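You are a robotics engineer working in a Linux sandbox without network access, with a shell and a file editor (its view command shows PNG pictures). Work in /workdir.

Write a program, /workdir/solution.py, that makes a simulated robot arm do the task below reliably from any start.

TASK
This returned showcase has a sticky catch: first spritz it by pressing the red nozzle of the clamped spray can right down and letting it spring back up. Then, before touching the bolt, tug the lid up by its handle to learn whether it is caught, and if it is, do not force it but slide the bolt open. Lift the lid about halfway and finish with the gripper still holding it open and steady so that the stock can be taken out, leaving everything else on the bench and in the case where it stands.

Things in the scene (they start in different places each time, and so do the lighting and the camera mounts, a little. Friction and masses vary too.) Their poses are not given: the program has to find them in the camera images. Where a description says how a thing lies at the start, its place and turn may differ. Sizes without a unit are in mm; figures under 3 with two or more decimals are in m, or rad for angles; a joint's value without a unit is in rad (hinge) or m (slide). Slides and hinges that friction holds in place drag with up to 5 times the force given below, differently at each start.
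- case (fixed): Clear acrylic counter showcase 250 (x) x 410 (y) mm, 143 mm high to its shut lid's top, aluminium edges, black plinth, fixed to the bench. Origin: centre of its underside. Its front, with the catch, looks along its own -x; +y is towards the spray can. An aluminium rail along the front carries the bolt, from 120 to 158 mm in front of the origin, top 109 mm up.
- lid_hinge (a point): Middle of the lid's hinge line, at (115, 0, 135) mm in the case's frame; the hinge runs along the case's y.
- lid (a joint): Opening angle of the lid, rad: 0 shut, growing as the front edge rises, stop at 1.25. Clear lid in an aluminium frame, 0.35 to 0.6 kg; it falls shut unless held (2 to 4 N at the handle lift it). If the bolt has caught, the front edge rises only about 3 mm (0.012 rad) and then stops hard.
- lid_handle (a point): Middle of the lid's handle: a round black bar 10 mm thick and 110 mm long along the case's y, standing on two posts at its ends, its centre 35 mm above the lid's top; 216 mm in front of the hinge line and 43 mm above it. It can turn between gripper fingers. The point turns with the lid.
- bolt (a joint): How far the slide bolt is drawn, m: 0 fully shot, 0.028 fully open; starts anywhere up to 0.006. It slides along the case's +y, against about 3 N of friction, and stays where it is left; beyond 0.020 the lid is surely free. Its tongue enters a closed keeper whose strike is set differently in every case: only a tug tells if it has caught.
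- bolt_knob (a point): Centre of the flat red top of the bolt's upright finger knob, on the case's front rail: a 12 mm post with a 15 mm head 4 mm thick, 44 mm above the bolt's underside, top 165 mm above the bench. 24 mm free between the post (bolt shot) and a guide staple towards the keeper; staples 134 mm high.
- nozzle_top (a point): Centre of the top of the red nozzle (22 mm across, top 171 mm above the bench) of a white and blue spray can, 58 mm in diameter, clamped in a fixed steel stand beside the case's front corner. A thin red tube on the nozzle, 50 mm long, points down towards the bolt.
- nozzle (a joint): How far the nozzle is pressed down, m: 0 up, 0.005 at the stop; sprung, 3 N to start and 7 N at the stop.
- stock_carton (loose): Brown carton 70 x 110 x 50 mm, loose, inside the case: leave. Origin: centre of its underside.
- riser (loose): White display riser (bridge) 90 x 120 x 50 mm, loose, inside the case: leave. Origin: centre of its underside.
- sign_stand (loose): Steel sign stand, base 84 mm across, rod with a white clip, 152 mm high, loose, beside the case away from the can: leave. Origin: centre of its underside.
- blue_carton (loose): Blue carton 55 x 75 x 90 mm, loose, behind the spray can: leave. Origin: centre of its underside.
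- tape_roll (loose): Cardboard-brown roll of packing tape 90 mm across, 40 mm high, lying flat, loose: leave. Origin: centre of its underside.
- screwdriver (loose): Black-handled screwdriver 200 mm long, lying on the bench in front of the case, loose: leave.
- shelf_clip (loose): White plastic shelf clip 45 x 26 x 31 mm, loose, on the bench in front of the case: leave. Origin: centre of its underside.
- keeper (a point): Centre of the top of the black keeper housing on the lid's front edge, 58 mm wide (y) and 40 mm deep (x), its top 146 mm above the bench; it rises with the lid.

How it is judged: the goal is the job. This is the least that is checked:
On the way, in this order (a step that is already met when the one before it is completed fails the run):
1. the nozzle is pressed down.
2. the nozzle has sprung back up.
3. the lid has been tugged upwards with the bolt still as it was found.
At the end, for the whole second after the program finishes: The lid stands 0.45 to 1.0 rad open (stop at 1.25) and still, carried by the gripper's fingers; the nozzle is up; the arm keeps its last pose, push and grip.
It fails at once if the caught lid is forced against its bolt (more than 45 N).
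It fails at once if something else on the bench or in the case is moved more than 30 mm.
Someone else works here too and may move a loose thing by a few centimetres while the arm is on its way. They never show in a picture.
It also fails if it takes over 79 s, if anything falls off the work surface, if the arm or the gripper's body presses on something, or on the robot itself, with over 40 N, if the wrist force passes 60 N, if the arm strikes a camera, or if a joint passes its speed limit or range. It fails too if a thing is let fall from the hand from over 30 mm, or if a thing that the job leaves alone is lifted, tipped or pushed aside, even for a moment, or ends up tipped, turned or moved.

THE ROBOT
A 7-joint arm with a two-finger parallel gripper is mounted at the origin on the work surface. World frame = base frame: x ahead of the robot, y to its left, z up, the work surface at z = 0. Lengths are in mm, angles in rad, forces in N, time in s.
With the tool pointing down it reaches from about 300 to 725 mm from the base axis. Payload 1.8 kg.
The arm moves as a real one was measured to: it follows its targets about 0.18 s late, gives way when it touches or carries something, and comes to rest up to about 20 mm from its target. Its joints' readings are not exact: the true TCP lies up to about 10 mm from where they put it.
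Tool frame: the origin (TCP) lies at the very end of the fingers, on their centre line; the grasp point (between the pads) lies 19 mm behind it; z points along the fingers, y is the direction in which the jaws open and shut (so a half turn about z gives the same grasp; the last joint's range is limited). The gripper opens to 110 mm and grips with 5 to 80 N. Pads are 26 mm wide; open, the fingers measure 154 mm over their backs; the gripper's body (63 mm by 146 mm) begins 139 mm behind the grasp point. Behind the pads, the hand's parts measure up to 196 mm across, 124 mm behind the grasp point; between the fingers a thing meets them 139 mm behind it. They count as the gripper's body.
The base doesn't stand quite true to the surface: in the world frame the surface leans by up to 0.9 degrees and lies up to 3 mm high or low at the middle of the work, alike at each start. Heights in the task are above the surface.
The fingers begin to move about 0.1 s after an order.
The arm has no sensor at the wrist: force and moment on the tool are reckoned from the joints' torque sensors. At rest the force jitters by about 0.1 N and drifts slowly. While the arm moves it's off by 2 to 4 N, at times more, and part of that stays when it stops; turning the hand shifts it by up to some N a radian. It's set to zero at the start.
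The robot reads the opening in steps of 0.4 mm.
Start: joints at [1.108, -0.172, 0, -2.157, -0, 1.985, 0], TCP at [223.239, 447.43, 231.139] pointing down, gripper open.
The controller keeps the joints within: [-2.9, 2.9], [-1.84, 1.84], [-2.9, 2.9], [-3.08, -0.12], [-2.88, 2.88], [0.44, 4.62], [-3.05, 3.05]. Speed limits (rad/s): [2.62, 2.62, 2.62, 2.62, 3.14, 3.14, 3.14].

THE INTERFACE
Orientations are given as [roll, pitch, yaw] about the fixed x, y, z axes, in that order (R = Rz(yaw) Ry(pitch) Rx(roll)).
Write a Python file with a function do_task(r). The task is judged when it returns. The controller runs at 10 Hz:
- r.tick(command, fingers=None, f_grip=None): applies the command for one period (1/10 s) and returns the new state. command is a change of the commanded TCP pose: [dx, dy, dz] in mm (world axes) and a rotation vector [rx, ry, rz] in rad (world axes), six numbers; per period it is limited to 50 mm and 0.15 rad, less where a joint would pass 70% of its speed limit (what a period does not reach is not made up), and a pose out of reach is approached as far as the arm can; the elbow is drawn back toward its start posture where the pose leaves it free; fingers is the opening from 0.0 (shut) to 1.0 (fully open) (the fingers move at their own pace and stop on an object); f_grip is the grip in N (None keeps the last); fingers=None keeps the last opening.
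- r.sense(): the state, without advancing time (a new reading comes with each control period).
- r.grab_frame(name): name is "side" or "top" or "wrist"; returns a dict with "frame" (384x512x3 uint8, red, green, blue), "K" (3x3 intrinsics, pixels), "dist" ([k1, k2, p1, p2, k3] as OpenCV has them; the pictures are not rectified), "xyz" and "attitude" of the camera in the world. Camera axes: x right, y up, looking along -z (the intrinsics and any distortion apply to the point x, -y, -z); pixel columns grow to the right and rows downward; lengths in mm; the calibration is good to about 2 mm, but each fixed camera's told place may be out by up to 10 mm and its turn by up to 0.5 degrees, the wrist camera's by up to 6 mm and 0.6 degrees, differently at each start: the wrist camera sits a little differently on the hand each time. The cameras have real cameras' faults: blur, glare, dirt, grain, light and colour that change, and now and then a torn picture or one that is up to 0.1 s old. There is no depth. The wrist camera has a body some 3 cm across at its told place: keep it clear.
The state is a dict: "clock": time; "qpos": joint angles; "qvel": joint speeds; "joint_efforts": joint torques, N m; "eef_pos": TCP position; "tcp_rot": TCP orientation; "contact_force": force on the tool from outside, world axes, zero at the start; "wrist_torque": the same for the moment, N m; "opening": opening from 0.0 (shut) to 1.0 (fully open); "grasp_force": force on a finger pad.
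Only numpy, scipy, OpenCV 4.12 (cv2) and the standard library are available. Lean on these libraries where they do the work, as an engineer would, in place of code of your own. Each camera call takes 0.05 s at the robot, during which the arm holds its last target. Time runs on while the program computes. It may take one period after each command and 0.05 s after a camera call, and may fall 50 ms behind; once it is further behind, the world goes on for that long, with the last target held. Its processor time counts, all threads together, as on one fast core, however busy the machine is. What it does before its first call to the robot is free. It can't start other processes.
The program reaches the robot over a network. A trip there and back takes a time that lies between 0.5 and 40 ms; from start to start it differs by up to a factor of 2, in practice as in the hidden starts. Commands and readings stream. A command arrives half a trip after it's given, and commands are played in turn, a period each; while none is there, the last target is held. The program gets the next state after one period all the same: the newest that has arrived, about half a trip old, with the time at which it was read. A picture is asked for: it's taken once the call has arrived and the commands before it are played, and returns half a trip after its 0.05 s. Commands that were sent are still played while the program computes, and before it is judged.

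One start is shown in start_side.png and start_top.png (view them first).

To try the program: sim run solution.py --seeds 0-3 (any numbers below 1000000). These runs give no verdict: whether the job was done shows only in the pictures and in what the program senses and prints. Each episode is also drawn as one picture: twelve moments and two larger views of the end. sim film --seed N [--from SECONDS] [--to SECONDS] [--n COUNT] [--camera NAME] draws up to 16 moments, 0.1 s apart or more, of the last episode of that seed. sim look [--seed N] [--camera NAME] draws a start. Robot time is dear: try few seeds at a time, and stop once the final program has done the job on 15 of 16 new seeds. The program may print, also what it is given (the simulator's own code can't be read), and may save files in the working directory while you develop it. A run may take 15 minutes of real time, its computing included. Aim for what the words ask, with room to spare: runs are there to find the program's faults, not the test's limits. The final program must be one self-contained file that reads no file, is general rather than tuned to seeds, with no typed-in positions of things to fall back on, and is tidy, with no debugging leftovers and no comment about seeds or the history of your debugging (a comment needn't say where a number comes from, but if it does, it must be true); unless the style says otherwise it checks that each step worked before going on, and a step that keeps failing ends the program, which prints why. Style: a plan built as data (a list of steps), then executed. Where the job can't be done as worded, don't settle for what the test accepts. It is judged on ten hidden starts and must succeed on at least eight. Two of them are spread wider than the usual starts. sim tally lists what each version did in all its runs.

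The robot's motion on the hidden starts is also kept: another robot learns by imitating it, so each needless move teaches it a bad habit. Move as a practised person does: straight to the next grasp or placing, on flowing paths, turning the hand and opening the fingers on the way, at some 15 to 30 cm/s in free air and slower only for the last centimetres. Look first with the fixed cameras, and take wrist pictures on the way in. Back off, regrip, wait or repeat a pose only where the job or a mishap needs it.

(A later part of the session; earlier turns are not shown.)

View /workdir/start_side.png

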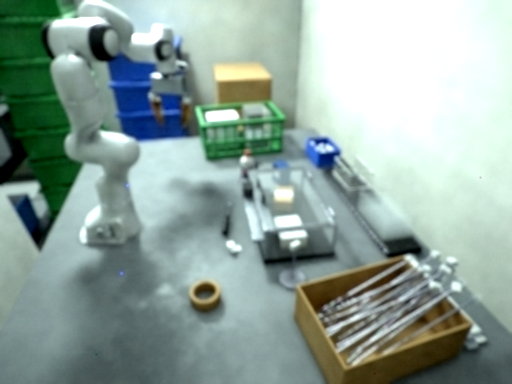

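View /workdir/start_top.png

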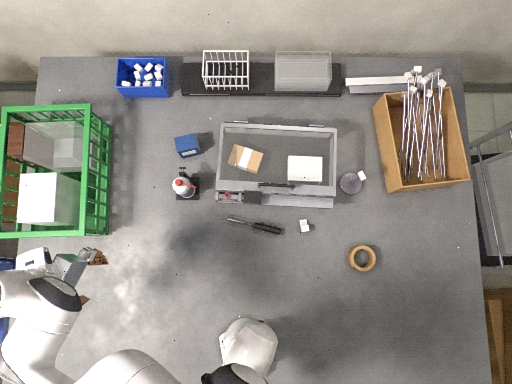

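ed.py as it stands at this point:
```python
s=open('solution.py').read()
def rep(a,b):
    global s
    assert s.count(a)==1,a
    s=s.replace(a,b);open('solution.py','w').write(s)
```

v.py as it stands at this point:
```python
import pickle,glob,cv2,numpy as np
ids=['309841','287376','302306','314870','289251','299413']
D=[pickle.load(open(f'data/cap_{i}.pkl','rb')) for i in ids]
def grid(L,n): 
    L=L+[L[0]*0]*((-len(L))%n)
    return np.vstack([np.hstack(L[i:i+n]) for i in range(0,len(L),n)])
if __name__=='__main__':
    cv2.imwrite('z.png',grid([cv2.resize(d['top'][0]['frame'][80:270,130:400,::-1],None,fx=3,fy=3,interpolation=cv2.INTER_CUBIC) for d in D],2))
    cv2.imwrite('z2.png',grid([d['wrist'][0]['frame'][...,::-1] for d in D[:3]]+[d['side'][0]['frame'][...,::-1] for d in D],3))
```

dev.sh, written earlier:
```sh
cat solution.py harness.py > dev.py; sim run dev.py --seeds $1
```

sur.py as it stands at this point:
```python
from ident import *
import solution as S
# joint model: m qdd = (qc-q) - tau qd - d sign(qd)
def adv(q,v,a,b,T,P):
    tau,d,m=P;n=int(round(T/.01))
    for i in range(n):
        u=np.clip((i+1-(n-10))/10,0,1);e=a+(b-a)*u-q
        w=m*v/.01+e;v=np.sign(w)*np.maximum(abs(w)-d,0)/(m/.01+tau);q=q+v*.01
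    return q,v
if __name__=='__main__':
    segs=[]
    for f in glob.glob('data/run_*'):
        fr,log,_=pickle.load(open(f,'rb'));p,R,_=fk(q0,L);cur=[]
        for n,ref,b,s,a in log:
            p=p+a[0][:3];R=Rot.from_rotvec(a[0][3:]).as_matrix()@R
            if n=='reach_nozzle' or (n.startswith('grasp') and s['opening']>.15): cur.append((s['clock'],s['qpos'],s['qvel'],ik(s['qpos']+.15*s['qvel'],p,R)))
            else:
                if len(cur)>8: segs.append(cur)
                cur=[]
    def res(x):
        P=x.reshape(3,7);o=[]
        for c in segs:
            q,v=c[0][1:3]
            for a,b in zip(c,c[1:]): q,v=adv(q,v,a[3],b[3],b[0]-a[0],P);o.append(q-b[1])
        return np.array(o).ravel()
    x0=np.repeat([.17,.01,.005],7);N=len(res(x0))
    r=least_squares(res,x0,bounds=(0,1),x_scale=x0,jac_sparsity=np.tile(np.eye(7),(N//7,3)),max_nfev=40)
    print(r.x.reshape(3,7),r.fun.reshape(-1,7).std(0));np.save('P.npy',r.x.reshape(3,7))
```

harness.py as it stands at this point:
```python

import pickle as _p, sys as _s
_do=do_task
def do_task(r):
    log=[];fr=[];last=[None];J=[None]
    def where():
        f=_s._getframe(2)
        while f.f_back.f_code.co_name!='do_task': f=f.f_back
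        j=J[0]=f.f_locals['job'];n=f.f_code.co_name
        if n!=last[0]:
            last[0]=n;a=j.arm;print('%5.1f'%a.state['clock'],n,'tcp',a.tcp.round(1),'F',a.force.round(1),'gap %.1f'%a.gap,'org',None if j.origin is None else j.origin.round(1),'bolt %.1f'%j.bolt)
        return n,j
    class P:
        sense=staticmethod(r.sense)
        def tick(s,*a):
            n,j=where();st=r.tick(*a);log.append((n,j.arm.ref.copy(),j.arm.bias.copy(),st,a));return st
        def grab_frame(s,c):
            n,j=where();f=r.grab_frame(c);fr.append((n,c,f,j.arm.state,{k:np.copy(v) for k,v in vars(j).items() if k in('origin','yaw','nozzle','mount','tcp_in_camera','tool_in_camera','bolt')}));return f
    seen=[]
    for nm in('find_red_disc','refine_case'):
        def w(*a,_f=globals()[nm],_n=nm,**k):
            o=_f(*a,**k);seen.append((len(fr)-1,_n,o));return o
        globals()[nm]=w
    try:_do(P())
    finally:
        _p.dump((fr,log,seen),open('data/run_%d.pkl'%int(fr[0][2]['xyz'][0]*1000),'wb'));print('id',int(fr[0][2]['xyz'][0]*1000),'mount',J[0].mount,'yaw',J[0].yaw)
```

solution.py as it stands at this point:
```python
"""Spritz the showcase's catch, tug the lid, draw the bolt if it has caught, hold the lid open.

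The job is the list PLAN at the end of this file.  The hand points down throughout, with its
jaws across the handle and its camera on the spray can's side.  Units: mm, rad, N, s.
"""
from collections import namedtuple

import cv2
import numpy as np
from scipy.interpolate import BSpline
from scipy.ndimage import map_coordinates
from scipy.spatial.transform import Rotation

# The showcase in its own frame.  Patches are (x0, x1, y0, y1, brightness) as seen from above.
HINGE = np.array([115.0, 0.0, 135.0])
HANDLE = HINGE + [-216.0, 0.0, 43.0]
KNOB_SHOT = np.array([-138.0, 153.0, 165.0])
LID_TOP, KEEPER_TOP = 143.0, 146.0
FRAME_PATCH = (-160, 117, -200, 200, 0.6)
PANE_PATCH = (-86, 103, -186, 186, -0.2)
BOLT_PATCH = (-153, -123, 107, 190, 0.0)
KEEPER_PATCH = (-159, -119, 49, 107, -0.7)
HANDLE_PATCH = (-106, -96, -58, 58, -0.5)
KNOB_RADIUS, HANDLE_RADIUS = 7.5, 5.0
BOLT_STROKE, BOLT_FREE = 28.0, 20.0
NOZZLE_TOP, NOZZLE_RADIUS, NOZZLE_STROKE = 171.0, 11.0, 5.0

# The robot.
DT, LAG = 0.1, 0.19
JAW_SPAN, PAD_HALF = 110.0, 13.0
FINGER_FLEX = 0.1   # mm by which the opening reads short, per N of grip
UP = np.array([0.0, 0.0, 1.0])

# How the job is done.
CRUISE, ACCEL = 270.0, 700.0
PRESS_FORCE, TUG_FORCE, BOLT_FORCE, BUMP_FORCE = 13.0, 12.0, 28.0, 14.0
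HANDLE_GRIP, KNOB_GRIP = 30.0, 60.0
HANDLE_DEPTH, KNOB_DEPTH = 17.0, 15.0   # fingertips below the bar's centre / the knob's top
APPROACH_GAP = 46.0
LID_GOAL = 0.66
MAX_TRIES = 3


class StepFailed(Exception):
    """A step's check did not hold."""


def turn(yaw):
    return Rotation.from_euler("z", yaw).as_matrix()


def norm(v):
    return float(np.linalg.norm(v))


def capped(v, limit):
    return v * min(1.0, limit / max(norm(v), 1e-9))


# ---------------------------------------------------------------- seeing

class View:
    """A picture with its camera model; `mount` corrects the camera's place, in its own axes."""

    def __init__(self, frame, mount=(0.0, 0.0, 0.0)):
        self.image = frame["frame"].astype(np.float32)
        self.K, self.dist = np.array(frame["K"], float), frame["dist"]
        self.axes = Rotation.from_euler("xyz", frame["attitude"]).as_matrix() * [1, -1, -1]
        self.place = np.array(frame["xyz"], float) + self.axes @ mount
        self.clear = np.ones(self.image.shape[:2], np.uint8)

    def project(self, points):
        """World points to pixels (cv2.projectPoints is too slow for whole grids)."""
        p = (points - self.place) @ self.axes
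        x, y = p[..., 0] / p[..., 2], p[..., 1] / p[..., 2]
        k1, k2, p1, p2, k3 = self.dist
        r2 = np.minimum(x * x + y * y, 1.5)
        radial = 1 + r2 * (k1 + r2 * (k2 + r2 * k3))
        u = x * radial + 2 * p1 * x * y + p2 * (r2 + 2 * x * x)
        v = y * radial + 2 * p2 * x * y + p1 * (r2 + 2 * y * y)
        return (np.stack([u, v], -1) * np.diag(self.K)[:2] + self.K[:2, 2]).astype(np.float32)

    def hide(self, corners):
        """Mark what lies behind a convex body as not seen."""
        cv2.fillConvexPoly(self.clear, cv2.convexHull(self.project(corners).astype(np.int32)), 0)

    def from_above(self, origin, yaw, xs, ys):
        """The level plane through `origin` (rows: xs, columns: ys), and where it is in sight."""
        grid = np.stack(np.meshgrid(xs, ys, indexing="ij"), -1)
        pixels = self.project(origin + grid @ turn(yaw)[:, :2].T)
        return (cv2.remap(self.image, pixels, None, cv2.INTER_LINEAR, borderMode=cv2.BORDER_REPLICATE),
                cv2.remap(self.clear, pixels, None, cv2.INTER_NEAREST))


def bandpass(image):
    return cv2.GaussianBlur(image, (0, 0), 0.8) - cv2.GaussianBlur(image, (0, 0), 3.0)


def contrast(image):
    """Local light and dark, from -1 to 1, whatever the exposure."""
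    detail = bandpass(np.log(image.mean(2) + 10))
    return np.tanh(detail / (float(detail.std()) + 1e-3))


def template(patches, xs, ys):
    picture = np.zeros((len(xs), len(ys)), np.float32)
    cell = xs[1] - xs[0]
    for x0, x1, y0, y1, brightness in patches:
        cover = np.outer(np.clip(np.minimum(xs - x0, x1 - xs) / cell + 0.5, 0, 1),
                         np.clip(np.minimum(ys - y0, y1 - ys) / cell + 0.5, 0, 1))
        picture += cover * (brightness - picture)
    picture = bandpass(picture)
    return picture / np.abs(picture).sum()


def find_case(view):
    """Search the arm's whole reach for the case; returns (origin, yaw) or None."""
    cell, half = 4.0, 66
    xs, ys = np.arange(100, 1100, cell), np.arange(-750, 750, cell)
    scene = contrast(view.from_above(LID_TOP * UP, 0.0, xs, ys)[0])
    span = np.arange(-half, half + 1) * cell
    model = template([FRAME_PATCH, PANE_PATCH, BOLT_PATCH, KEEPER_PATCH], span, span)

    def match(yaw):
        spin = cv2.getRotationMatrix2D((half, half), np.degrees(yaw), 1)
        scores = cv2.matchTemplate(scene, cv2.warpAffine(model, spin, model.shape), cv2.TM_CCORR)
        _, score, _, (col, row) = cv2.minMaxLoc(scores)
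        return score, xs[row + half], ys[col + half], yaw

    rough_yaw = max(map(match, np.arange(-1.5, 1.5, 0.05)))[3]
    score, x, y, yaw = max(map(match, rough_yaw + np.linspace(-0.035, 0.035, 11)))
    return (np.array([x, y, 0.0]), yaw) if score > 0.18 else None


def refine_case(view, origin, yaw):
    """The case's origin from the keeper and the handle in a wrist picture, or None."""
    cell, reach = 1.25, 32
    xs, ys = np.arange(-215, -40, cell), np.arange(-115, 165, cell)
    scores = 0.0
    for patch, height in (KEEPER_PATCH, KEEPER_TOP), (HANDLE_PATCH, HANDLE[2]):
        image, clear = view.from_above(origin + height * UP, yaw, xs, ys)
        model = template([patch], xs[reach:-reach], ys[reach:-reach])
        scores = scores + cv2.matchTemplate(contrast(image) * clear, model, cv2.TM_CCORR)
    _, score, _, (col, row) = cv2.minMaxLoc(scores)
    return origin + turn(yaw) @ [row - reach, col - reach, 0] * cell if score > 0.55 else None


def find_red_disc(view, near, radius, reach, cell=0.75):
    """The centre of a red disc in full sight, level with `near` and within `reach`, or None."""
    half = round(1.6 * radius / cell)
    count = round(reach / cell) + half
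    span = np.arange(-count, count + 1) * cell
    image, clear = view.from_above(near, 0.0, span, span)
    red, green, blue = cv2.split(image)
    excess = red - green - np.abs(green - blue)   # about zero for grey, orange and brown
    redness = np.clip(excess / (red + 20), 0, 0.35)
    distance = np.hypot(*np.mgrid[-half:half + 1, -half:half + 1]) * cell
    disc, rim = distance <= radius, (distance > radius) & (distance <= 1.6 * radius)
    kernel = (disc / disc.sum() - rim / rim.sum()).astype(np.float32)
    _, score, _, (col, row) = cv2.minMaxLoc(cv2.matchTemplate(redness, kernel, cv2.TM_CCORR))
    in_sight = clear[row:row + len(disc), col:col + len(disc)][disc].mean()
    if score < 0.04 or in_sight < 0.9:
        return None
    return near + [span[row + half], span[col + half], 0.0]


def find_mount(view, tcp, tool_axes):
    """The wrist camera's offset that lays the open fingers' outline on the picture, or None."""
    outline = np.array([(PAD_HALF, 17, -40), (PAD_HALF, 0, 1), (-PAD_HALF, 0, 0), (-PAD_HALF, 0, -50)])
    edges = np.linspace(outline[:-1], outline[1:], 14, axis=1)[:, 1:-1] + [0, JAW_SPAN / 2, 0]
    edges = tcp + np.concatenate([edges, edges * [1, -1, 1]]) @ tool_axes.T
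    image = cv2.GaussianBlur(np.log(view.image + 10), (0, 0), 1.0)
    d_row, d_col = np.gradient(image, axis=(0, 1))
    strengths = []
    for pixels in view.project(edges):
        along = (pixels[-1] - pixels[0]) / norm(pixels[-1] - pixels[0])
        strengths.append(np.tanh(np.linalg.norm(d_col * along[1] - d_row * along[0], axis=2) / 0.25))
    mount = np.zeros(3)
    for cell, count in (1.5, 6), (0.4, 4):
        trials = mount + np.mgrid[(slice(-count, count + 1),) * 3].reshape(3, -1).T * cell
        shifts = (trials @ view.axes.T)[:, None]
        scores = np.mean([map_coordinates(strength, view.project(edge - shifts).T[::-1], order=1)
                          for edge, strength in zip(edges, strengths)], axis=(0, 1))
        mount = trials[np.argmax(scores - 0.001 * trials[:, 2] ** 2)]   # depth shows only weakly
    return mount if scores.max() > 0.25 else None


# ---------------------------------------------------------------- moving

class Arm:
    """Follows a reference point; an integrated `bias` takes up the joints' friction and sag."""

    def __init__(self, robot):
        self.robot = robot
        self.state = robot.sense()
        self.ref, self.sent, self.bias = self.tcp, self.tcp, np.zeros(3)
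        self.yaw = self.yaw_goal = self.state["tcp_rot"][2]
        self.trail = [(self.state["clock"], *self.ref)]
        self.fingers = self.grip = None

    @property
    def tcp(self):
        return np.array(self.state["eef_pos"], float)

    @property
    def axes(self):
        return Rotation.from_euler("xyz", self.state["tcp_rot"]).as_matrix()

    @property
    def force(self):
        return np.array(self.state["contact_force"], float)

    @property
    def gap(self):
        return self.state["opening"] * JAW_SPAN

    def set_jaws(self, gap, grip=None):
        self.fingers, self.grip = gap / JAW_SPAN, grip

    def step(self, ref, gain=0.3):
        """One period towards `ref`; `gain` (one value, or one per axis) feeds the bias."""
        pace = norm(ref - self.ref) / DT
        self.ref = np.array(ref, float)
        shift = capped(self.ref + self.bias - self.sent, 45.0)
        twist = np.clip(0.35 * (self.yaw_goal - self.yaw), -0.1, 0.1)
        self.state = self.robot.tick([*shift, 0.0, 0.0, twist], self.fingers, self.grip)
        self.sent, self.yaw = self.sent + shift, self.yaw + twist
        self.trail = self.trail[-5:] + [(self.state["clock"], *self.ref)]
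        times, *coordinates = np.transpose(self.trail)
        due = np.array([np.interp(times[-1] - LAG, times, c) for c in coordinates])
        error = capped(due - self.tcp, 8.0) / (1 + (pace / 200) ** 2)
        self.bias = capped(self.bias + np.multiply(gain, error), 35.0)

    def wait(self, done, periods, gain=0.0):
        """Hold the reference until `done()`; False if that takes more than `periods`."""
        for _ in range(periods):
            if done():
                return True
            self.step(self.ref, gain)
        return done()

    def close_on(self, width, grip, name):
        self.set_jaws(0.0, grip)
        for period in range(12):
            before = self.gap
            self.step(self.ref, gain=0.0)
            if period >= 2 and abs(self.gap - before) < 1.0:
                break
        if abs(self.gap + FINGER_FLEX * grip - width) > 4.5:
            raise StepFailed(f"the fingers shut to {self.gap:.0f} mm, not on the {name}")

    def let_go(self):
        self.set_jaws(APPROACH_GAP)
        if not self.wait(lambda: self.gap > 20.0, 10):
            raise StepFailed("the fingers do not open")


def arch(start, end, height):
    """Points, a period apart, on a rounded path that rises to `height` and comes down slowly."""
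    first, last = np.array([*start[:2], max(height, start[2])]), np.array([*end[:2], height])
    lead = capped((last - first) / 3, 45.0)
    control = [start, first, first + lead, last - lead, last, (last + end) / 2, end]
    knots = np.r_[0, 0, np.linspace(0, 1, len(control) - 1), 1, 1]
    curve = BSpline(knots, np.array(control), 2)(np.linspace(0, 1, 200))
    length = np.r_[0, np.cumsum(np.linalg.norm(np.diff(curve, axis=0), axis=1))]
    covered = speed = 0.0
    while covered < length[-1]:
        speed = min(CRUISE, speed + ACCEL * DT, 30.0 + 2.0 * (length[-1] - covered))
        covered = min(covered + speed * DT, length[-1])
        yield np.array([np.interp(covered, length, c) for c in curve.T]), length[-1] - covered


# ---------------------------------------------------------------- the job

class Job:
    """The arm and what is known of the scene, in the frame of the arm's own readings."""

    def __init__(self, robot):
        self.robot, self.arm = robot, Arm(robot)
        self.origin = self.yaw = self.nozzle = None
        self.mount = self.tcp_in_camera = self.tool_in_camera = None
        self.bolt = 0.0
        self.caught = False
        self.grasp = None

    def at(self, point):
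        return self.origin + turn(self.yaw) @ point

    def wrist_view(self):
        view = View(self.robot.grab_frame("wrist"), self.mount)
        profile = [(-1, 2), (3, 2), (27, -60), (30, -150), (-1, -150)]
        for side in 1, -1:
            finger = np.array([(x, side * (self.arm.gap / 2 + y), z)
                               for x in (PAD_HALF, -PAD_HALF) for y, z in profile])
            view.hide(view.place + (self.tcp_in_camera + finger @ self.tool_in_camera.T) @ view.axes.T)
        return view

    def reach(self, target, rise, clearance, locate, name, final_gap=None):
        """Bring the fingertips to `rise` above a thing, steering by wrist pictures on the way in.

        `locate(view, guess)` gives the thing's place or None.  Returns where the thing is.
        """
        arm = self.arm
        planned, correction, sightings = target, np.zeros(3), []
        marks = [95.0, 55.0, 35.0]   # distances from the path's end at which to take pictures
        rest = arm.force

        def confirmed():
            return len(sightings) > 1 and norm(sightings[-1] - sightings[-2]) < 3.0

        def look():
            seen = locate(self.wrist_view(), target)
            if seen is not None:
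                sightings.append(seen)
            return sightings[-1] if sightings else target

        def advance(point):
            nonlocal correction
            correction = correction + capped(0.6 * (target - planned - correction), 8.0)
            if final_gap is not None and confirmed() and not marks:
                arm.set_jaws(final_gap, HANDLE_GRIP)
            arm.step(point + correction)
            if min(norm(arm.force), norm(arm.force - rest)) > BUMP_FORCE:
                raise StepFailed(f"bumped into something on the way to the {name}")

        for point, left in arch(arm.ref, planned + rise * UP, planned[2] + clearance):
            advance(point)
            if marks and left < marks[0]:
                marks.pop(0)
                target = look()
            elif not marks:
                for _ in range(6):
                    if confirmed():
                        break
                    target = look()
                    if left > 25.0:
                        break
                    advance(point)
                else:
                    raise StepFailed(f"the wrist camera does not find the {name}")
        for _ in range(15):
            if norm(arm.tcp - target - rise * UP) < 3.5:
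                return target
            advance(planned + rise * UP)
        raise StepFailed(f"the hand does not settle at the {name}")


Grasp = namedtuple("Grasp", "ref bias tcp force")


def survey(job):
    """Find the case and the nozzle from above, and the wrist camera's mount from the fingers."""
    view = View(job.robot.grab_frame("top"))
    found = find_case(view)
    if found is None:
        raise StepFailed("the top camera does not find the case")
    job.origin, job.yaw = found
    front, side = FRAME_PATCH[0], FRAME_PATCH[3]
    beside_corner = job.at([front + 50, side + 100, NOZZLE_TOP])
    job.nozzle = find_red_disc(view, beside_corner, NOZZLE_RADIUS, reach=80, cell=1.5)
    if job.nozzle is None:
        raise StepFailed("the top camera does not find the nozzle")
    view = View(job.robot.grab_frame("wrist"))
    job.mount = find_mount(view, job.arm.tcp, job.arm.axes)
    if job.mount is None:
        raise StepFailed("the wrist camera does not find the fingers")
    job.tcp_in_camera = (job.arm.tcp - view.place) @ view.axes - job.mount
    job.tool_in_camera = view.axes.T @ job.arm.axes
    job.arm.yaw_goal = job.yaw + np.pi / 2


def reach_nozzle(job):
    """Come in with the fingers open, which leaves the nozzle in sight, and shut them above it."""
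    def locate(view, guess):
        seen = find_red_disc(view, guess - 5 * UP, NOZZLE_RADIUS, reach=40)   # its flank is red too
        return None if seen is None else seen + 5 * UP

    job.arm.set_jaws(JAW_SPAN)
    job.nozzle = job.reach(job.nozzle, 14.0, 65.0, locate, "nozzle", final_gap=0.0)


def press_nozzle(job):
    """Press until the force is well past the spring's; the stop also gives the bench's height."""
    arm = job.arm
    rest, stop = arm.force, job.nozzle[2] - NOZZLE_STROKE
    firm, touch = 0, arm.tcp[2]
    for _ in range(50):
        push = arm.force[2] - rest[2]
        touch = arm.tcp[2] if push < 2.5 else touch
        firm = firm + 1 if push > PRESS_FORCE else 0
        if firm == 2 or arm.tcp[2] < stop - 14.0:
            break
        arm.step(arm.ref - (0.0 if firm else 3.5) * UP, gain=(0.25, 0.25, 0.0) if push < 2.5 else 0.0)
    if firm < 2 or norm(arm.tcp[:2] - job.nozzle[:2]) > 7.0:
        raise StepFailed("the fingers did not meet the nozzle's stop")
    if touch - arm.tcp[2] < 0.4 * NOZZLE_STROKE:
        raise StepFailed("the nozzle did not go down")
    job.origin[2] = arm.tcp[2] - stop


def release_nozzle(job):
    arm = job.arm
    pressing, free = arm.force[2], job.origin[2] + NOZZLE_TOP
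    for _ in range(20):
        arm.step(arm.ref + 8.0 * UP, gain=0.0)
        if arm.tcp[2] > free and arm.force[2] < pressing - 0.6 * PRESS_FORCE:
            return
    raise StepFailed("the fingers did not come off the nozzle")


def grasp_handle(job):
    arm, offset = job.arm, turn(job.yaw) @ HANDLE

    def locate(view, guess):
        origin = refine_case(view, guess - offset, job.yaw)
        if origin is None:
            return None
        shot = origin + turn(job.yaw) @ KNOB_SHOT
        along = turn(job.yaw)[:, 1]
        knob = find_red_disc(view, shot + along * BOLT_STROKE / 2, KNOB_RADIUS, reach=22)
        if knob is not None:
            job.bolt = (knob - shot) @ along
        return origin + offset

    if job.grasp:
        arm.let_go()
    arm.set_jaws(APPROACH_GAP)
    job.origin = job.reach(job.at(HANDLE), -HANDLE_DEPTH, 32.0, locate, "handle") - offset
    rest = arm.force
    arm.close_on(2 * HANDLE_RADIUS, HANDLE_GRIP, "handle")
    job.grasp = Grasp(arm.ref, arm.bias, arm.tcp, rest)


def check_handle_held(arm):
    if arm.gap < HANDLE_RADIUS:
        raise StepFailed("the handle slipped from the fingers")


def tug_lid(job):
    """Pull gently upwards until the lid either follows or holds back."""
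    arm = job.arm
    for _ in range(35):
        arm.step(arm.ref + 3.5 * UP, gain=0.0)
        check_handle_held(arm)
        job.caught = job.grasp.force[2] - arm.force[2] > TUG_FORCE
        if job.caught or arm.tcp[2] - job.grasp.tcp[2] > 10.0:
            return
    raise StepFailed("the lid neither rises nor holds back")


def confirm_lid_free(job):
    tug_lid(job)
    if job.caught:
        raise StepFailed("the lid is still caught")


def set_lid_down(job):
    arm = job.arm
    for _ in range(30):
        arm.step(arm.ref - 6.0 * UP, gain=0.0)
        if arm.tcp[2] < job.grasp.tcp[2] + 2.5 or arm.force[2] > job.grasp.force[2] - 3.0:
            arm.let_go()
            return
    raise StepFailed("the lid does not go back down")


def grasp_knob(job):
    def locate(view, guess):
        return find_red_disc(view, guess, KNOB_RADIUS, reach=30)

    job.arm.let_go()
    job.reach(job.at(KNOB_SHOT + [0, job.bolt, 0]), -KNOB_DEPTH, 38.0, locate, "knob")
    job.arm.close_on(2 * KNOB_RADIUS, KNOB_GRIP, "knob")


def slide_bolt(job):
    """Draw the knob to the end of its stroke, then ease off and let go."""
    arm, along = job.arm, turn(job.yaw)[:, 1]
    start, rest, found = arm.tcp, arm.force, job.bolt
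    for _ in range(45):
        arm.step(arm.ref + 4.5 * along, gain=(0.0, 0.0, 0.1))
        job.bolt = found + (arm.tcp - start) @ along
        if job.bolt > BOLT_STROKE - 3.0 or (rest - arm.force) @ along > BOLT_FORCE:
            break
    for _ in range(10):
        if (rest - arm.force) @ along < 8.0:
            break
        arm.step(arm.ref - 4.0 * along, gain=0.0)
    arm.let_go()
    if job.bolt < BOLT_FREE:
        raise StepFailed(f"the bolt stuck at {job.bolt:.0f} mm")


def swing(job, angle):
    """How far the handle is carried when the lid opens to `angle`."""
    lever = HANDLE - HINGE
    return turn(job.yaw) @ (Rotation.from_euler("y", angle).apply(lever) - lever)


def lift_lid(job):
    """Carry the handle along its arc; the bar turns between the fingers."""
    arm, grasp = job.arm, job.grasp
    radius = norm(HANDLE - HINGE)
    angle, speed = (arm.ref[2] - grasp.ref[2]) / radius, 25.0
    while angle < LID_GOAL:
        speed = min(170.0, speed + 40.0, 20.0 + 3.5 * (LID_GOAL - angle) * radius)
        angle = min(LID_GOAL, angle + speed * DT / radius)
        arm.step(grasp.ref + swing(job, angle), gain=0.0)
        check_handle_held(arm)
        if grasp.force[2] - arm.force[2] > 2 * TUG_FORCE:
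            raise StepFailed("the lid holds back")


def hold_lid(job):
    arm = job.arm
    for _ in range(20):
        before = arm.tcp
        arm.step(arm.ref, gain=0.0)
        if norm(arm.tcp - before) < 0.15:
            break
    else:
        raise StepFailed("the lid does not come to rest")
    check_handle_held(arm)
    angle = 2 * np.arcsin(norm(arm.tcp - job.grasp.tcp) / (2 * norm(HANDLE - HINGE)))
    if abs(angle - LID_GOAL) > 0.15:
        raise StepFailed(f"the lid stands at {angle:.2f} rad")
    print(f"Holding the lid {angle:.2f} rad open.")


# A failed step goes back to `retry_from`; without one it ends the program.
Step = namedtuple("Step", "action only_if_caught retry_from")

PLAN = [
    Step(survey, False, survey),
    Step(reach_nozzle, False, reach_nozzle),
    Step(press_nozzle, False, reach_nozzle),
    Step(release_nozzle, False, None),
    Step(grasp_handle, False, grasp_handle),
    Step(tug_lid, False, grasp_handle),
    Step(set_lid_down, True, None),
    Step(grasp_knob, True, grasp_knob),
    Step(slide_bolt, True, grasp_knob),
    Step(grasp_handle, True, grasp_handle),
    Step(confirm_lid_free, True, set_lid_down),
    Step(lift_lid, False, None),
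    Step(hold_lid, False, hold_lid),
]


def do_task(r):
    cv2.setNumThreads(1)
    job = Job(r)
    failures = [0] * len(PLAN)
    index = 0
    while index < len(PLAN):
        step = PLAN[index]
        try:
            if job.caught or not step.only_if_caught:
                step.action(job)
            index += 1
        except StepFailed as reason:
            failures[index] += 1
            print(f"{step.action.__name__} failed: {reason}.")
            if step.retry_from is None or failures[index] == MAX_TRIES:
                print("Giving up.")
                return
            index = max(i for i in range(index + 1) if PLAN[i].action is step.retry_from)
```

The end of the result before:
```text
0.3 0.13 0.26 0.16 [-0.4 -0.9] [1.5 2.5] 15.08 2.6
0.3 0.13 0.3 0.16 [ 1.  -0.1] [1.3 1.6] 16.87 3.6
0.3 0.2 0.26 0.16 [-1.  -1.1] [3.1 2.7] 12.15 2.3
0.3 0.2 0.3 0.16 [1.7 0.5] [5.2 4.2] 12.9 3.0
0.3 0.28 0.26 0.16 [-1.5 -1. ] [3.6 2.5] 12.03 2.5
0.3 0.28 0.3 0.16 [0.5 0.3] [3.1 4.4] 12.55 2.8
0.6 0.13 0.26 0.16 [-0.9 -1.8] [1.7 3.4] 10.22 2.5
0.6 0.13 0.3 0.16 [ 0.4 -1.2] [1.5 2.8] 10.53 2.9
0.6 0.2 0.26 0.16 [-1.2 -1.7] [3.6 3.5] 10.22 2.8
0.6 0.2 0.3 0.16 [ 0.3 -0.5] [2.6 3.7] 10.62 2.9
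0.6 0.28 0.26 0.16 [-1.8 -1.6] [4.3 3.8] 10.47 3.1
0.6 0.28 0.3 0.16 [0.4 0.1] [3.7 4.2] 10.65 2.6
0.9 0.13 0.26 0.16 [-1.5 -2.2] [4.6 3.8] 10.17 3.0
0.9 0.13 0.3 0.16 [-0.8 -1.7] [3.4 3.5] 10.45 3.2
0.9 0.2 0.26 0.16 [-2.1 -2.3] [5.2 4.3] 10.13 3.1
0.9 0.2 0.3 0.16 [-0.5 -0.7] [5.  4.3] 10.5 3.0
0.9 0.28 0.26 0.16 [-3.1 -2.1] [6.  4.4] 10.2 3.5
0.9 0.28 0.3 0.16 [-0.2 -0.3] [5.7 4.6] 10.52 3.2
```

```bash
cd /workdir; python3 - <<'E'
import ed
from ed import rep
def between(a,b,new):
    i=ed.s.index(a);j=ed.s.index(b,i);rep(ed.s[i:j],new)
rep("DT, LAG = 0.1, 0.19\n","DT = 0.1\nSWING_LAG, REACH_LAG = 0.16, 0.27   # how late it follows about its base, and outwards or upwards\n")
rep("TUG_FORCE, BOLT_FORCE, BUMP_FORCE = 13.0, 12.0, 28.0","TUG_FORCE, BOLT_FORCE, BUMP_FORCE = 13.0, 13.0, 26.0")
rep("LID_GOAL = 0.66","LID_GOAL = 0.64")
rep("KNOB_SHOT = np.array([-138.0, 153.0, 165.0])","KNOB = np.array([-138.0, 158.0, 165.0])")
rep("BOLT_STROKE, BOLT_FREE = 28.0, 20.0","BOLT_DRAW = 21.0   # frees the lid even from fully shot, and fits the stroke from any start")
rep("PANE_PATCH = ","LID_PATCH = (-123, 117, -200, 200, 0.6)\nPANE_PATCH = ")
between("def refine_case","def find_red",'''def refine_case(view, origin, yaw):
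    """The case's origin from the lid's frame, keeper and handle in a wrist picture, or None."""
    cell, reach = 1.5, 27
    xs, ys = np.arange(-215, 70, cell), np.arange(-115, 255, cell)
    layers = [([LID_PATCH, PANE_PATCH], LID_TOP), ([KEEPER_PATCH], KEEPER_TOP), ([HANDLE_PATCH], HANDLE[2])]
    scores = []
    for patches, height in layers:
        image, clear = view.from_above(origin + height * UP, yaw, xs, ys)
        model = template(patches, xs[reach:-reach], ys[reach:-reach])
        scores.append(cv2.matchTemplate(contrast(image) * clear, model, cv2.TM_CCORR))
    _, score, _, (col, row) = cv2.minMaxLoc(np.mean(scores, axis=0))
    return origin + turn(yaw) @ [row - reach, col - reach, 0] * cell if score > 0.2 else None


''')
rep("an integrated `bias` takes up","feedback builds a `bias` that takes up")
rep("        self.yaw = self.yaw_goal","        self.error = np.zeros(3)\n        self.yaw = self.yaw_goal")
rep('''gain=0.3):
        """One period towards `ref`; `gain` (one value, or one per axis) feeds the bias."""''','''steer=False):
        """One period towards `ref`.  Axes that `steer` are corrected; the others give way."""''')
between("        due = np.array","    def close_on",'''        swung, due = [np.array([np.interp(times[-1] - lag, times, c) for c in coordinates])
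                      for lag in (SWING_LAG, REACH_LAG)]
        around = np.cross(UP, self.ref) / norm(self.ref[:2])
        due += around * ((swung - due) @ around)
        error = np.where(steer, capped(due - self.tcp, 8.0) / (1 + (pace / 200) ** 2), self.error)
        self.bias = capped(self.bias + 0.6 * (error - self.error) + 0.14 * error * steer, 35.0)
        self.error = error

''')
between("        if not self.wait","\n\ndef arch",'''        for _ in range(10):
            if self.gap > 20.0:
                return
            self.step(self.ref)
        raise StepFailed("the fingers do not open")
''')
ed.s=ed.s.replace(", gain=0.0","")
rep("gain=(0.25, 0.25, 0.0) if push < 2.5 else 0.0","steer=(push < 2.5, push < 2.5, False)")
rep("        self.bolt = 0.0\n","        self.drawn = 0.0\n")
rep("self.origin = self.yaw = self.nozzle = None","self.origin = self.yaw = self.nozzle = self.knob_as_found = None")
between("    def reach(","def survey",'''    def reach(self, name, target, rise, clearance, locate=None, shut=False):
        """Bring the fingertips to `rise` above a thing, and return where the thing is.

        `locate(view, guess)` gives its place in a wrist picture, or None; two such sightings
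        must agree before the last centimetres.  With `shut` the fingers close once they do.
        """
        arm = self.arm
        planned, correction, rest = target, np.zeros(3), arm.force
        sighting, sure = None, locate is None

        def advance(point):
            nonlocal correction
            correction = correction + capped(0.6 * (target - planned - correction), 8.0)
            arm.step(point + correction, steer=True)
            if min(norm(arm.force), norm(arm.force - rest)) > BUMP_FORCE:
                raise StepFailed(f"bumped into something on the way to the {name}")

        def look():
            nonlocal target, sighting, sure
            seen = locate(self.wrist_view(), target)
            if seen is not None:
                sure = sighting is not None and norm(seen - sighting) < 3.5
                target = sighting = seen
            if sure and shut:
                arm.set_jaws(0.0, HANDLE_GRIP)

        next_look = 75.0
        for point, left in arch(arm.ref, planned + rise * UP, planned[2] + clearance):
            advance(point)
            if not sure and left < next_look:
                look()
                next_look = 0.75 * left
            extra_looks = 0
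            while not sure and left < 30.0:
                if extra_looks == 6:
                    raise StepFailed(f"the wrist camera does not find the {name}")
                advance(point)
                look()
                extra_looks += 1
        for _ in range(25):
            if norm(arm.tcp - target - rise * UP) < 4.0:
                return target
            advance(planned + rise * UP)
        raise StepFailed(f"the hand does not settle at the {name}")


Grasp = namedtuple("Grasp", "tcp force")   # where the shut lid's handle was taken; the force unloaded


''')
rep('''job.reach(job.nozzle, 14.0, 65.0, locate, "nozzle", final_gap=0.0)''','''job.reach("nozzle", job.nozzle, rise=14.0, clearance=65.0, locate=locate, shut=True)''')
between("def grasp_handle","def check_handle",'''def grasp_handle(job):
    """Take the bar at its middle; once it has been held, its place is known without looking."""
    arm, offset = job.arm, turn(job.yaw) @ HANDLE

    def locate(view, guess):
        origin = refine_case(view, guess - offset, job.yaw)
        return None if origin is None else origin + offset

    if job.grasp:
        arm.let_go()
    arm.set_jaws(APPROACH_GAP)
    job.origin = job.reach("handle", job.at(HANDLE), rise=-HANDLE_DEPTH, clearance=32.0,
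                           locate=None if job.grasp else locate) - offset
    rest = arm.force
    arm.close_on(2 * HANDLE_RADIUS, HANDLE_GRIP, "handle")
    job.grasp = Grasp(arm.tcp, rest)


''')
between("def grasp_knob","def swing",'''def grasp_knob(job):
    def locate(view, guess):
        return find_red_disc(view, guess, KNOB_RADIUS, reach=30)

    job.arm.let_go()
    knob = job.reach("knob", job.at(KNOB + [0, job.drawn, 0]), rise=-KNOB_DEPTH, clearance=38.0, locate=locate)
    if job.knob_as_found is None:
        job.knob_as_found = knob
    job.drawn = (knob - job.knob_as_found) @ turn(job.yaw)[:, 1]
    job.arm.close_on(2 * KNOB_RADIUS, KNOB_GRIP, "knob")


def slide_bolt(job):
    """Draw the knob along the rail, then take the pull off so that the hand leaves it calmly."""
    arm, along = job.arm, turn(job.yaw)[:, 1]
    start, rest = arm.tcp - job.drawn * along, arm.force
    for _ in range(30):
        arm.step(arm.ref + 5.0 * along)
        if (arm.tcp - start) @ along > BOLT_DRAW or (rest - arm.force) @ along > BOLT_FORCE:
            break
    slack = (arm.ref - arm.tcp) @ along - 8.0
    for share in 0.0, 0.5, 0.5:
        arm.step(arm.ref - share * slack * along)
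    job.drawn = (arm.tcp - start) @ along
    arm.let_go()
    if job.drawn < BOLT_DRAW:
        raise StepFailed(f"the bolt stuck after {job.drawn:.0f} mm")


''')
rep("(arm.ref[2] - grasp.ref[2]) / radius, 25.0\n","(arm.tcp[2] - grasp.tcp[2]) / radius, 35.0\n    start = arm.ref - swing(job, angle)\n")
rep("grasp.ref + swing","start + swing")
E
cat > t2.py <<'E'
from v import *;import solution as S,time
last=[];o=cv2.minMaxLoc
def mm(a):
    r=o(a);last.append(r[1]);return r
cv2.minMaxLoc=mm
class R:
    def sense(s):return s.s
    def grab_frame(s,n):return s.f
for p in sorted(glob.glob('data/run_*')):
    fr,log,seen=pickle.load(open(p,'rb'));print(p[9:15],end=' ')
    for n,c,f,s,d in fr[2:]:
        r=R();r.s=s;r.f=f;j=S.Job(r);vars(j).update(d);j.yaw=float(j.yaw);V=j.wrist_view()
        if n=='grasp_handle': x=S.refine_case(V,j.origin,j.yaw);print(None if x is None else x[:2].round(),'%.2f'%last[-1],end=' ')
        elif n=='grasp_knob': x=S.find_red_disc(V,j.at(S.KNOB),7.5,30);print('k%.2f'%last[-1]+'!'*(x is None),end=' ')
        else: x=S.find_red_disc(V,j.nozzle-5*S.UP,11,40);print('n%.2f'%last[-1]+'!'*(x is None),end=' ')
    print()
E
python3 t2.py; sed -i "s/j.bolt/j.drawn/; s/'gap %.1f'%a.gap,/'gap %.1f'%a.gap,('nozerr',((a.tcp-j.nozzle)@turn(j.yaw)).round(1)) if n=='release_nozzle' else '',/" harness.py
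```

```text
287376 n0.26! n0.29 n0.29 [621. -62.] 0.41 [623. -64.] 0.33 [623. -64.] 0.33 k0.17 k0.19 k0.18 [622. -62.] 0.37 [622. -64.] 0.35 [621. -65.] 0.33 
302306 n0.29 n0.30 n0.30 [ 534. -225.] 0.32 [ 535. -228.] 0.33 [ 535. -228.] 0.31 k0.19 k0.20 k0.19 [ 534. -226.] 0.34 [ 536. -226.] 0.31 [ 536. -227.] 0.30 
309841 n0.13! n0.29 n0.29 [599. -94.] 0.47 [599. -98.] 0.51 [599. -98.] 0.49 k0.19 k0.20 k0.18 [599. -94.] 0.47 [600. -96.] 0.52 [599. -98.] 0.50 
314870 n0.19! n0.29 n0.29 [ 562. -140.] 0.42 [ 564. -141.] 0.39 [ 566. -135.] 0.38 k0.19 k0.19 k0.19 [ 562. -139.] 0.38 [ 563. -140.] 0.40 [ 565. -135.] 0.37
```

```bash
cd /workdir; cat > t3.py <<'E'
from v import *;import solution as S
L=[]
for p in sorted(glob.glob('data/run_*'))[1:]:
    fr,log,seen=pickle.load(open(p,'rb'));d=fr[8][4];V=S.View(fr[7][2],d['mount'])
    for P,h in(S.KEEPER_PATCH,146),(S.HANDLE_PATCH,178):
        im=V.from_above(d['origin']+h*S.UP,float(d['yaw']),np.arange(-180,-60,1/3),np.arange(-80,190,1/3))[0][...,::-1].astype(np.uint8).copy()
        cv2.rectangle(im,((P[2]+80)*3,(P[0]+180)*3),((P[3]+80)*3,(P[1]+180)*3),(0,255,0));L.append(im)
cv2.imwrite('z.png',grid(L,2))
E
python3 t3.py
```

View /workdir/z.png

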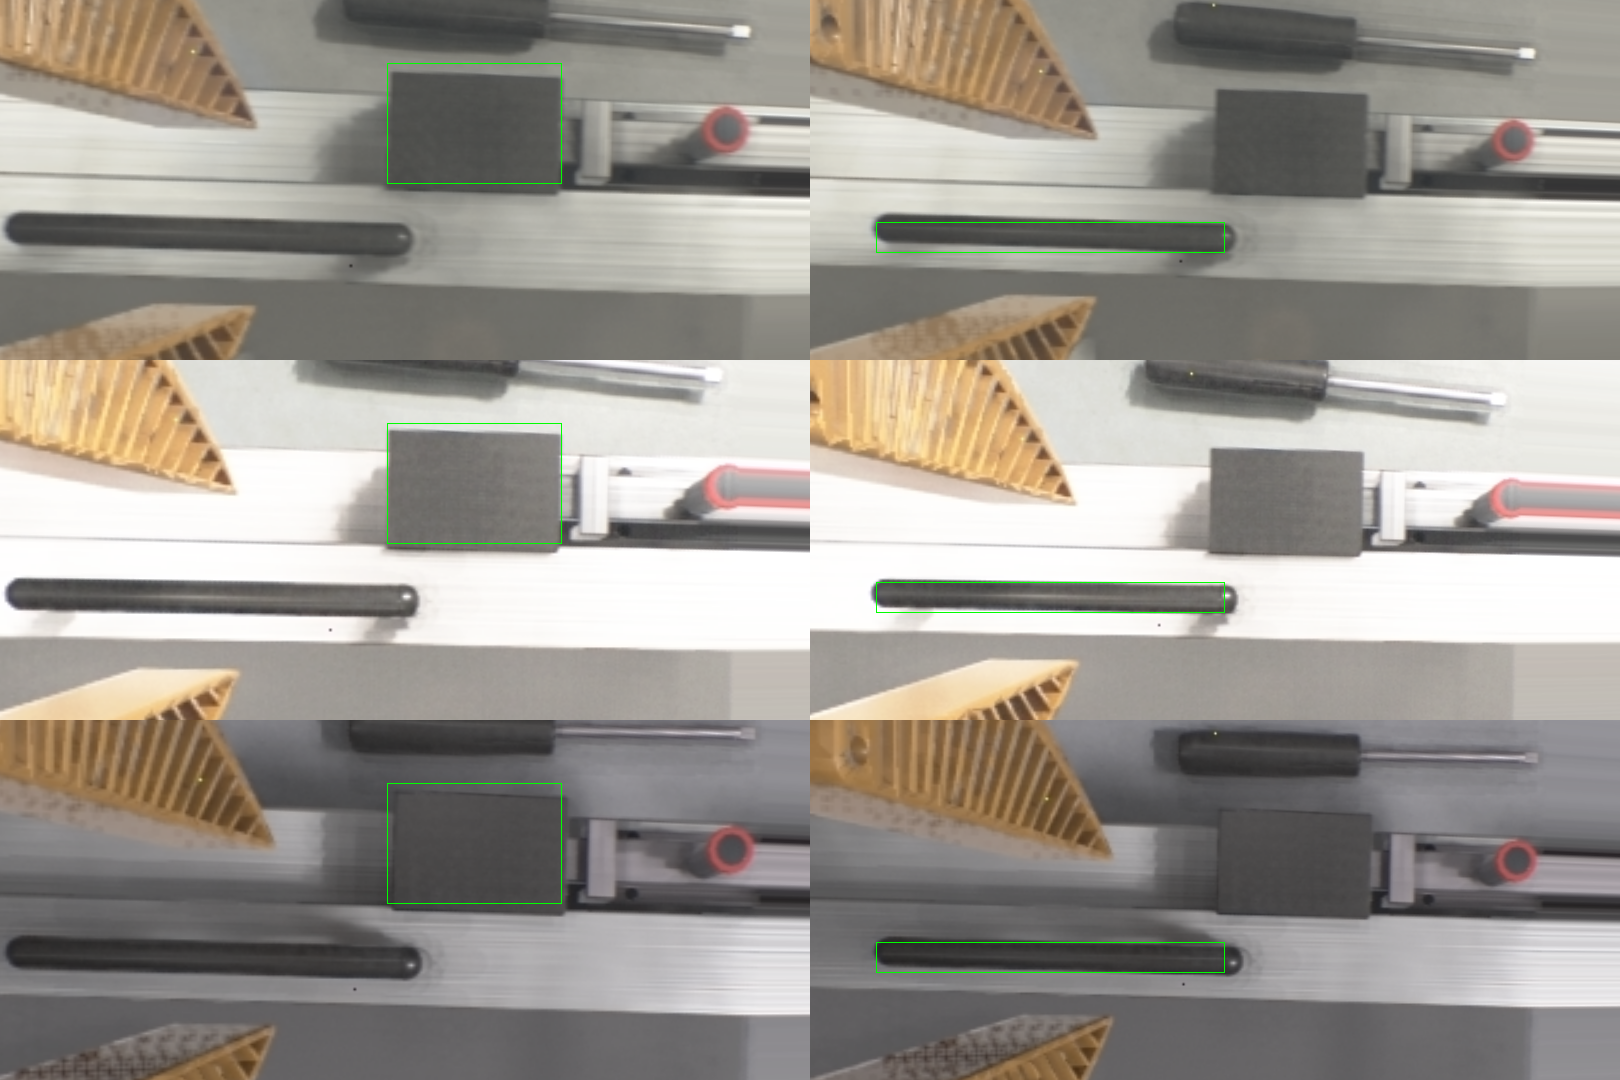

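```bash
cd /workdir; python3 - <<'E'
from ed import rep
rep("(-159, -119, 49, 107, -0.7)","(-158, -118, 48, 106, -0.7)")
rep("(-153, -123, 107, 190","(-153, -123, 106, 190")
rep("-58, 58","-60, 60")
rep("cell, reach = 1.5, 27","cell, reach = 2.0, 20")
rep("norm(seen - sighting) < 3.5","norm(seen - sighting) < 4.5")
E
python3 t2.py; sh dev.sh 3-5; sh dev.sh 11;  sh dev.sh 18
```

```text
287376 n0.26! n0.29 n0.29 [623. -61.] 0.45 [624. -64.] 0.41 [624. -64.] 0.39 k0.17 k0.19 k0.18 [623. -61.] 0.42 [622. -63.] 0.38 [622. -63.] 0.37 
302306 n0.29 n0.30 n0.30 [ 535. -224.] 0.40 [ 535. -227.] 0.43 [ 535. -227.] 0.39 k0.19 k0.20 k0.19 [ 534. -225.] 0.43 [ 536. -227.] 0.40 [ 536. -227.] 0.38 
309841 n0.13! n0.29 n0.29 [599. -94.] 0.52 [600. -96.] 0.57 [600. -96.] 0.53 k0.19 k0.20 k0.18 [598. -93.] 0.51 [600. -96.] 0.58 [600. -96.] 0.55 
314870 n0.19! n0.29 n0.29 [ 564. -139.] 0.46 [ 564. -139.] 0.46 [ 563. -143.] 0.42 k0.19 k0.19 k0.19 [ 562. -138.] 0.43 [ 563. -140.] 0.47 [ 565. -134.] 0.42 
seed 3: ran (19.92 s, 0.05 s of it while the program computed)
  peaks (forces smoothed over 0.04 s; joint_speed as a share of its limit): {'wrist_N': 16.56, 'joint_speed': 0.22}
  printed:
      0.0 survey tcp [223.3 447.5 230. ] F [0. 0. 0.] gap 110.0  org None bolt 0.0
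      0.0 reach_nozzle tcp [223.3 447.5 230. ] F [0. 0. 0.] gap 110.0  org [ 560. -138.    0.] bolt 0.0
      3.2 press_nozzle tcp [551.7 186.6 187.1] F [ 0.4 -1.3 -0.9] gap 0.4  org [ 560. -138.    0.] bolt 0.0
      4.5 release_nozzle tcp [556.1 188.2 169. ] F [-5.3 -3.  16.1] gap 0.4 ('nozerr', array([ 2.1,  0.1, -2. ])) org [ 560. -138.    3.] bolt 0.0
      5.1 grasp_handle tcp [558.  190.1 176.2] F [ 0.4 -0.9 -1.1] gap 0.4  org [ 560. -138.    3.] bolt 0.0
      8.0 tug_lid tcp [ 465.7 -111.1  166.8] F [-0.  -0.6 -1. ] gap 6.7  org [ 563.2 -141.1    3. ] bolt 0.0
      9.1 set_lid_down tcp [ 466.5 -111.3  169.8] F [  1.7  -0.5 -15.8] gap 6.7  org [ 563.2 -141.1    3. ] bolt 0.0
      9.9 grasp_knob tcp [ 465.3 -111.   166. ] F [-0.4 -0.4 -1.4] gap 32.2  org [ 563.2 -141.1    3. ] bolt 0.0
     12.2 slide_bolt tcp [480.1  51.9 155.7] F [-1.9 -1.2 -0.5] gap 8.4  org [ 563.2 -141.1    3. ] bolt 0.0
     13.6 grasp_handle tcp [488.7  77.6 155.2] F [ 0.2 -0.7 -1.9] gap 33.6  org [ 563.2 -141.1    3. ] bolt 27.0
     16.0 confirm_lid_free tcp [ 465.8 -110.4  164.7] F [ 1.  -0.4 -1. ] gap 6.7  org [ 563.2 -141.1    3. ] bolt 27.0
     17.0 lift_lid tcp [ 468.2 -111.2  175.3] F [ 0.1  0.5 -5.9] gap 6.7  org [ 563.2 -141.1    3. ] bolt 27.0
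     18.2 hold_lid tcp [ 530.1 -131.3  288.3] F [ 2.9 -1.5 -8.4] gap 6.7  org [ 563.2 -141.1    3. ] bolt 27.0
    Holding the lid 0.67 rad open.
    id 314870 mount [ 0.  -0.8  3.8] yaw -0.31399999999999895
seed 4: ran (20.29 s, 0.07 s of it while the program computed)
  peaks (forces smoothed over 0.04 s; joint_speed as a share of its limit): {'wrist_N': 17.18, 'joint_speed': 0.45}
  printed:
      0.0 survey tcp [223.3 447.5 230. ] F [0. 0. 0.] gap 110.0  org None bolt 0.0
      0.0 reach_nozzle tcp [223.3 447.5 230. ] F [0. 0. 0.] gap 110.0  org [620. -86.   0.] bolt 0.0
      3.1 press_nozzle tcp [495.9 194.2 187. ] F [ 1.6 -0.2  0.9] gap 0.4  org [620. -86.   0.] bolt 0.0
      4.4 release_nozzle tcp [499.2 195.6 168.7] F [-1.6 -2.5 17.2] gap 0.4 ('nozerr', array([ 1.9, -1.2, -2.3])) org [620.  -86.    2.7] bolt 0.0
      5.0 grasp_handle tcp [500.2 196.3 174.9] F [ 0.4 -1.2  2.1] gap 0.4  org [620.  -86.    2.7] bolt 0.0
      8.1 tug_lid tcp [ 539.1 -107.4  164.2] F [-2.   2.2  4.6] gap 6.7  org [639.3 -93.2   2.7] bolt 0.0
      9.2 set_lid_down tcp [ 539.7 -107.2  167.4] F [  3.5  -0.9 -16. ] gap 6.7  org [639.3 -93.2   2.7] bolt 0.0
     10.0 grasp_knob tcp [ 539.2 -107.2  164.6] F [ 2.9 -0.7 -0. ] gap 32.2  org [639.3 -93.2   2.7] bolt 0.0
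     12.4 slide_bolt tcp [478.3  40.6 154.8] F [1.8 0.2 1.4] gap 8.4  org [639.3 -93.2   2.7] bolt 0.0
     14.0 grasp_handle tcp [474.6  67.2 154.2] F [ 2.9 -0.8 -0.3] gap 33.6  org [639.3 -93.2   2.7] bolt 25.9
     16.4 confirm_lid_free tcp [ 539.3 -108.5  164.9] F [-2.2 -0.9  2.2] gap 6.7  org [639.3 -93.2   2.7] bolt 25.9
     17.4 lift_lid tcp [ 541.9 -108.   176.9] F [ 1.4  0.7 -4.1] gap 6.7  org [639.3 -93.2   2.7] bolt 25.9
     18.6 hold_lid tcp [607.5 -96.2 289.5] F [ 3.2  1.3 -7.6] gap 6.7  org [639.3 -93.2   2.7] bolt 25.9
    Holding the lid 0.68 rad open.
    id 289251 mount [-0.4  2.3 -0.8] yaw 0.15000000000000147
seed 5: ran (11.47 s, 0.06 s of it while the program computed)
  peaks (forces smoothed over 0.04 s; joint_speed as a share of its limit): {'wrist_N': 15.15, 'joint_speed': 0.4}
  printed:
      0.0 survey tcp [223.3 447.5 230. ] F [0. 0. 0.] gap 110.0  org None bolt 0.0
      0.0 reach_nozzle tcp [223.3 447.5 230. ] F [0. 0. 0.] gap 110.0  org [ 584. -114.    0.] bolt 0.0
      3.1 press_nozzle tcp [465.4 177.8 187.4] F [ 0.1 -1.5  0.1] gap 0.4  org [ 584. -114.    0.] bolt 0.0
      4.4 release_nozzle tcp [466.3 178.8 168.9] F [-4.1 -4.1 16. ] gap 0.4 ('nozerr', array([ 0.4, -1.4, -2.1])) org [ 584.  -114.     2.9] bolt 0.0
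      5.0 grasp_handle tcp [467.2 179.3 175.7] F [-1.  -0.9  0.3] gap 0.4  org [ 584.  -114.     2.9] bolt 0.0
      7.7 tug_lid tcp [ 491.8 -130.8  166.6] F [-2.1 -1.  -0.2] gap 6.7  org [ 594.5 -123.5    2.9] bolt 0.0
      8.7 lift_lid tcp [ 494.5 -130.6  178.9] F [-0.5 -0.1 -3.5] gap 6.7  org [ 594.5 -123.5    2.9] bolt 0.0
      9.8 hold_lid tcp [ 558.2 -126.1  288.8] F [ 1.9 -0.  -6.4] gap 6.7  org [ 594.5 -123.5    2.9] bolt 0.0
    Holding the lid 0.68 rad open.
    id 299413 mount [-1.5  4.5  0.4] yaw 0.05000000000000138
seed 3 drawn, picture: /workdir/pics/film_16_3.png
seed 4 drawn, picture: /workdir/pics/film_16_4.png
seed 5 drawn, picture: /workdir/pics/film_16_5.png
3 run
seed 11: ran (11.47 s)
  peaks (forces smoothed over 0.04 s; joint_speed as a share of its limit): {'wrist_N': 17.52, 'joint_speed': 0.23}
  printed:
      0.0 survey tcp [223.3 447.5 230. ] F [0. 0. 0.] gap 110.0  org None bolt 0.0
      0.0 reach_nozzle tcp [223.3 447.5 230. ] F [0. 0. 0.] gap 110.0  org [ 520. -106.    0.] bolt 0.0
      2.8 press_nozzle tcp [520.  226.  185.8] F [ 0.1 -0.8  0.6] gap 0.4  org [ 520. -106.    0.] bolt 0.0
      4.2 release_nozzle tcp [524.9 228.4 168.3] F [-2.9 -3.3 18.3] gap 0.4 ('nozerr', array([ 2.6,  0. , -2.7])) org [ 520.  -106.     2.3] bolt 0.0
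      4.8 grasp_handle tcp [526.3 229.8 174.7] F [-0.2 -1.7  2.4] gap 0.4  org [ 520.  -106.     2.3] bolt 0.0
      7.6 tug_lid tcp [440.2 -84.1 166.6] F [ 0.1 -0.9  1.1] gap 6.7  org [ 539.8 -109.4    2.3] bolt 0.0
      8.7 lift_lid tcp [443.  -84.8 178.9] F [-0.4 -0.4 -5.1] gap 6.7  org [ 539.8 -109.4    2.3] bolt 0.0
      9.8 hold_lid tcp [ 502.8 -101.5  287.8] F [ 2.4  0.1 -6.4] gap 6.7  org [ 539.8 -109.4    2.3] bolt 0.0
    Holding the lid 0.67 rad open.
    id 294225 mount [-2.6 -4.1 -0.4] yaw -0.2719999999999989
seed 11 drawn, picture: /workdir/pics/film_17_11.png
1 run
seed 18: ran (12.47 s, 0.06 s of it while the program computed)
  peaks (forces smoothed over 0.04 s; joint_speed as a share of its limit): {'wrist_N': 17.72, 'joint_speed': 0.37}
  printed:
      0.0 survey tcp [223.3 447.5 230. ] F [0. 0. 0.] gap 110.0  org None bolt 0.0
      0.0 reach_nozzle tcp [223.3 447.5 230. ] F [0. 0. 0.] gap 110.0  org [ 540. -146.    0.] bolt 0.0
      3.7 press_nozzle tcp [688.9 127.5 186.3] F [-0.4 -0.8  1. ] gap 0.4  org [ 540. -146.    0.] bolt 0.0
      5.1 release_nozzle tcp [693.1 128.2 170.1] F [-5.5 -1.1 16.8] gap 0.4 ('nozerr', array([ 0.4,  1. , -0.9])) org [ 540.  -146.     4.1] bolt 0.0
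      5.7 grasp_handle tcp [694.5 128.4 175.8] F [-2.9 -0.9  2.5] gap 0.4  org [ 540.  -146.     4.1] bolt 0.0
      8.6 tug_lid tcp [468.8 -88.8 165.9] F [-0.6  1.1  1.7] gap 6.7  org [ 547.7 -158.4    4.1] bolt 0.0
      9.7 lift_lid tcp [471.3 -90.9 179.7] F [-1.4  1.3 -2.7] gap 6.7  org [ 547.7 -158.4    4.1] bolt 0.0
     10.8 hold_lid tcp [ 518.2 -134.6  290.2] F [ 1.5 -0.1 -6.3] gap 6.7  org [ 547.7 -158.4    4.1] bolt 0.0
    Holding the lid 0.69 rad open.
    id 311214 mount [ 0.  -4.1  0.7] yaw -0.7359999999999993
seed 18 drawn, picture: /workdir/pics/film_18_18.png
1 run
```

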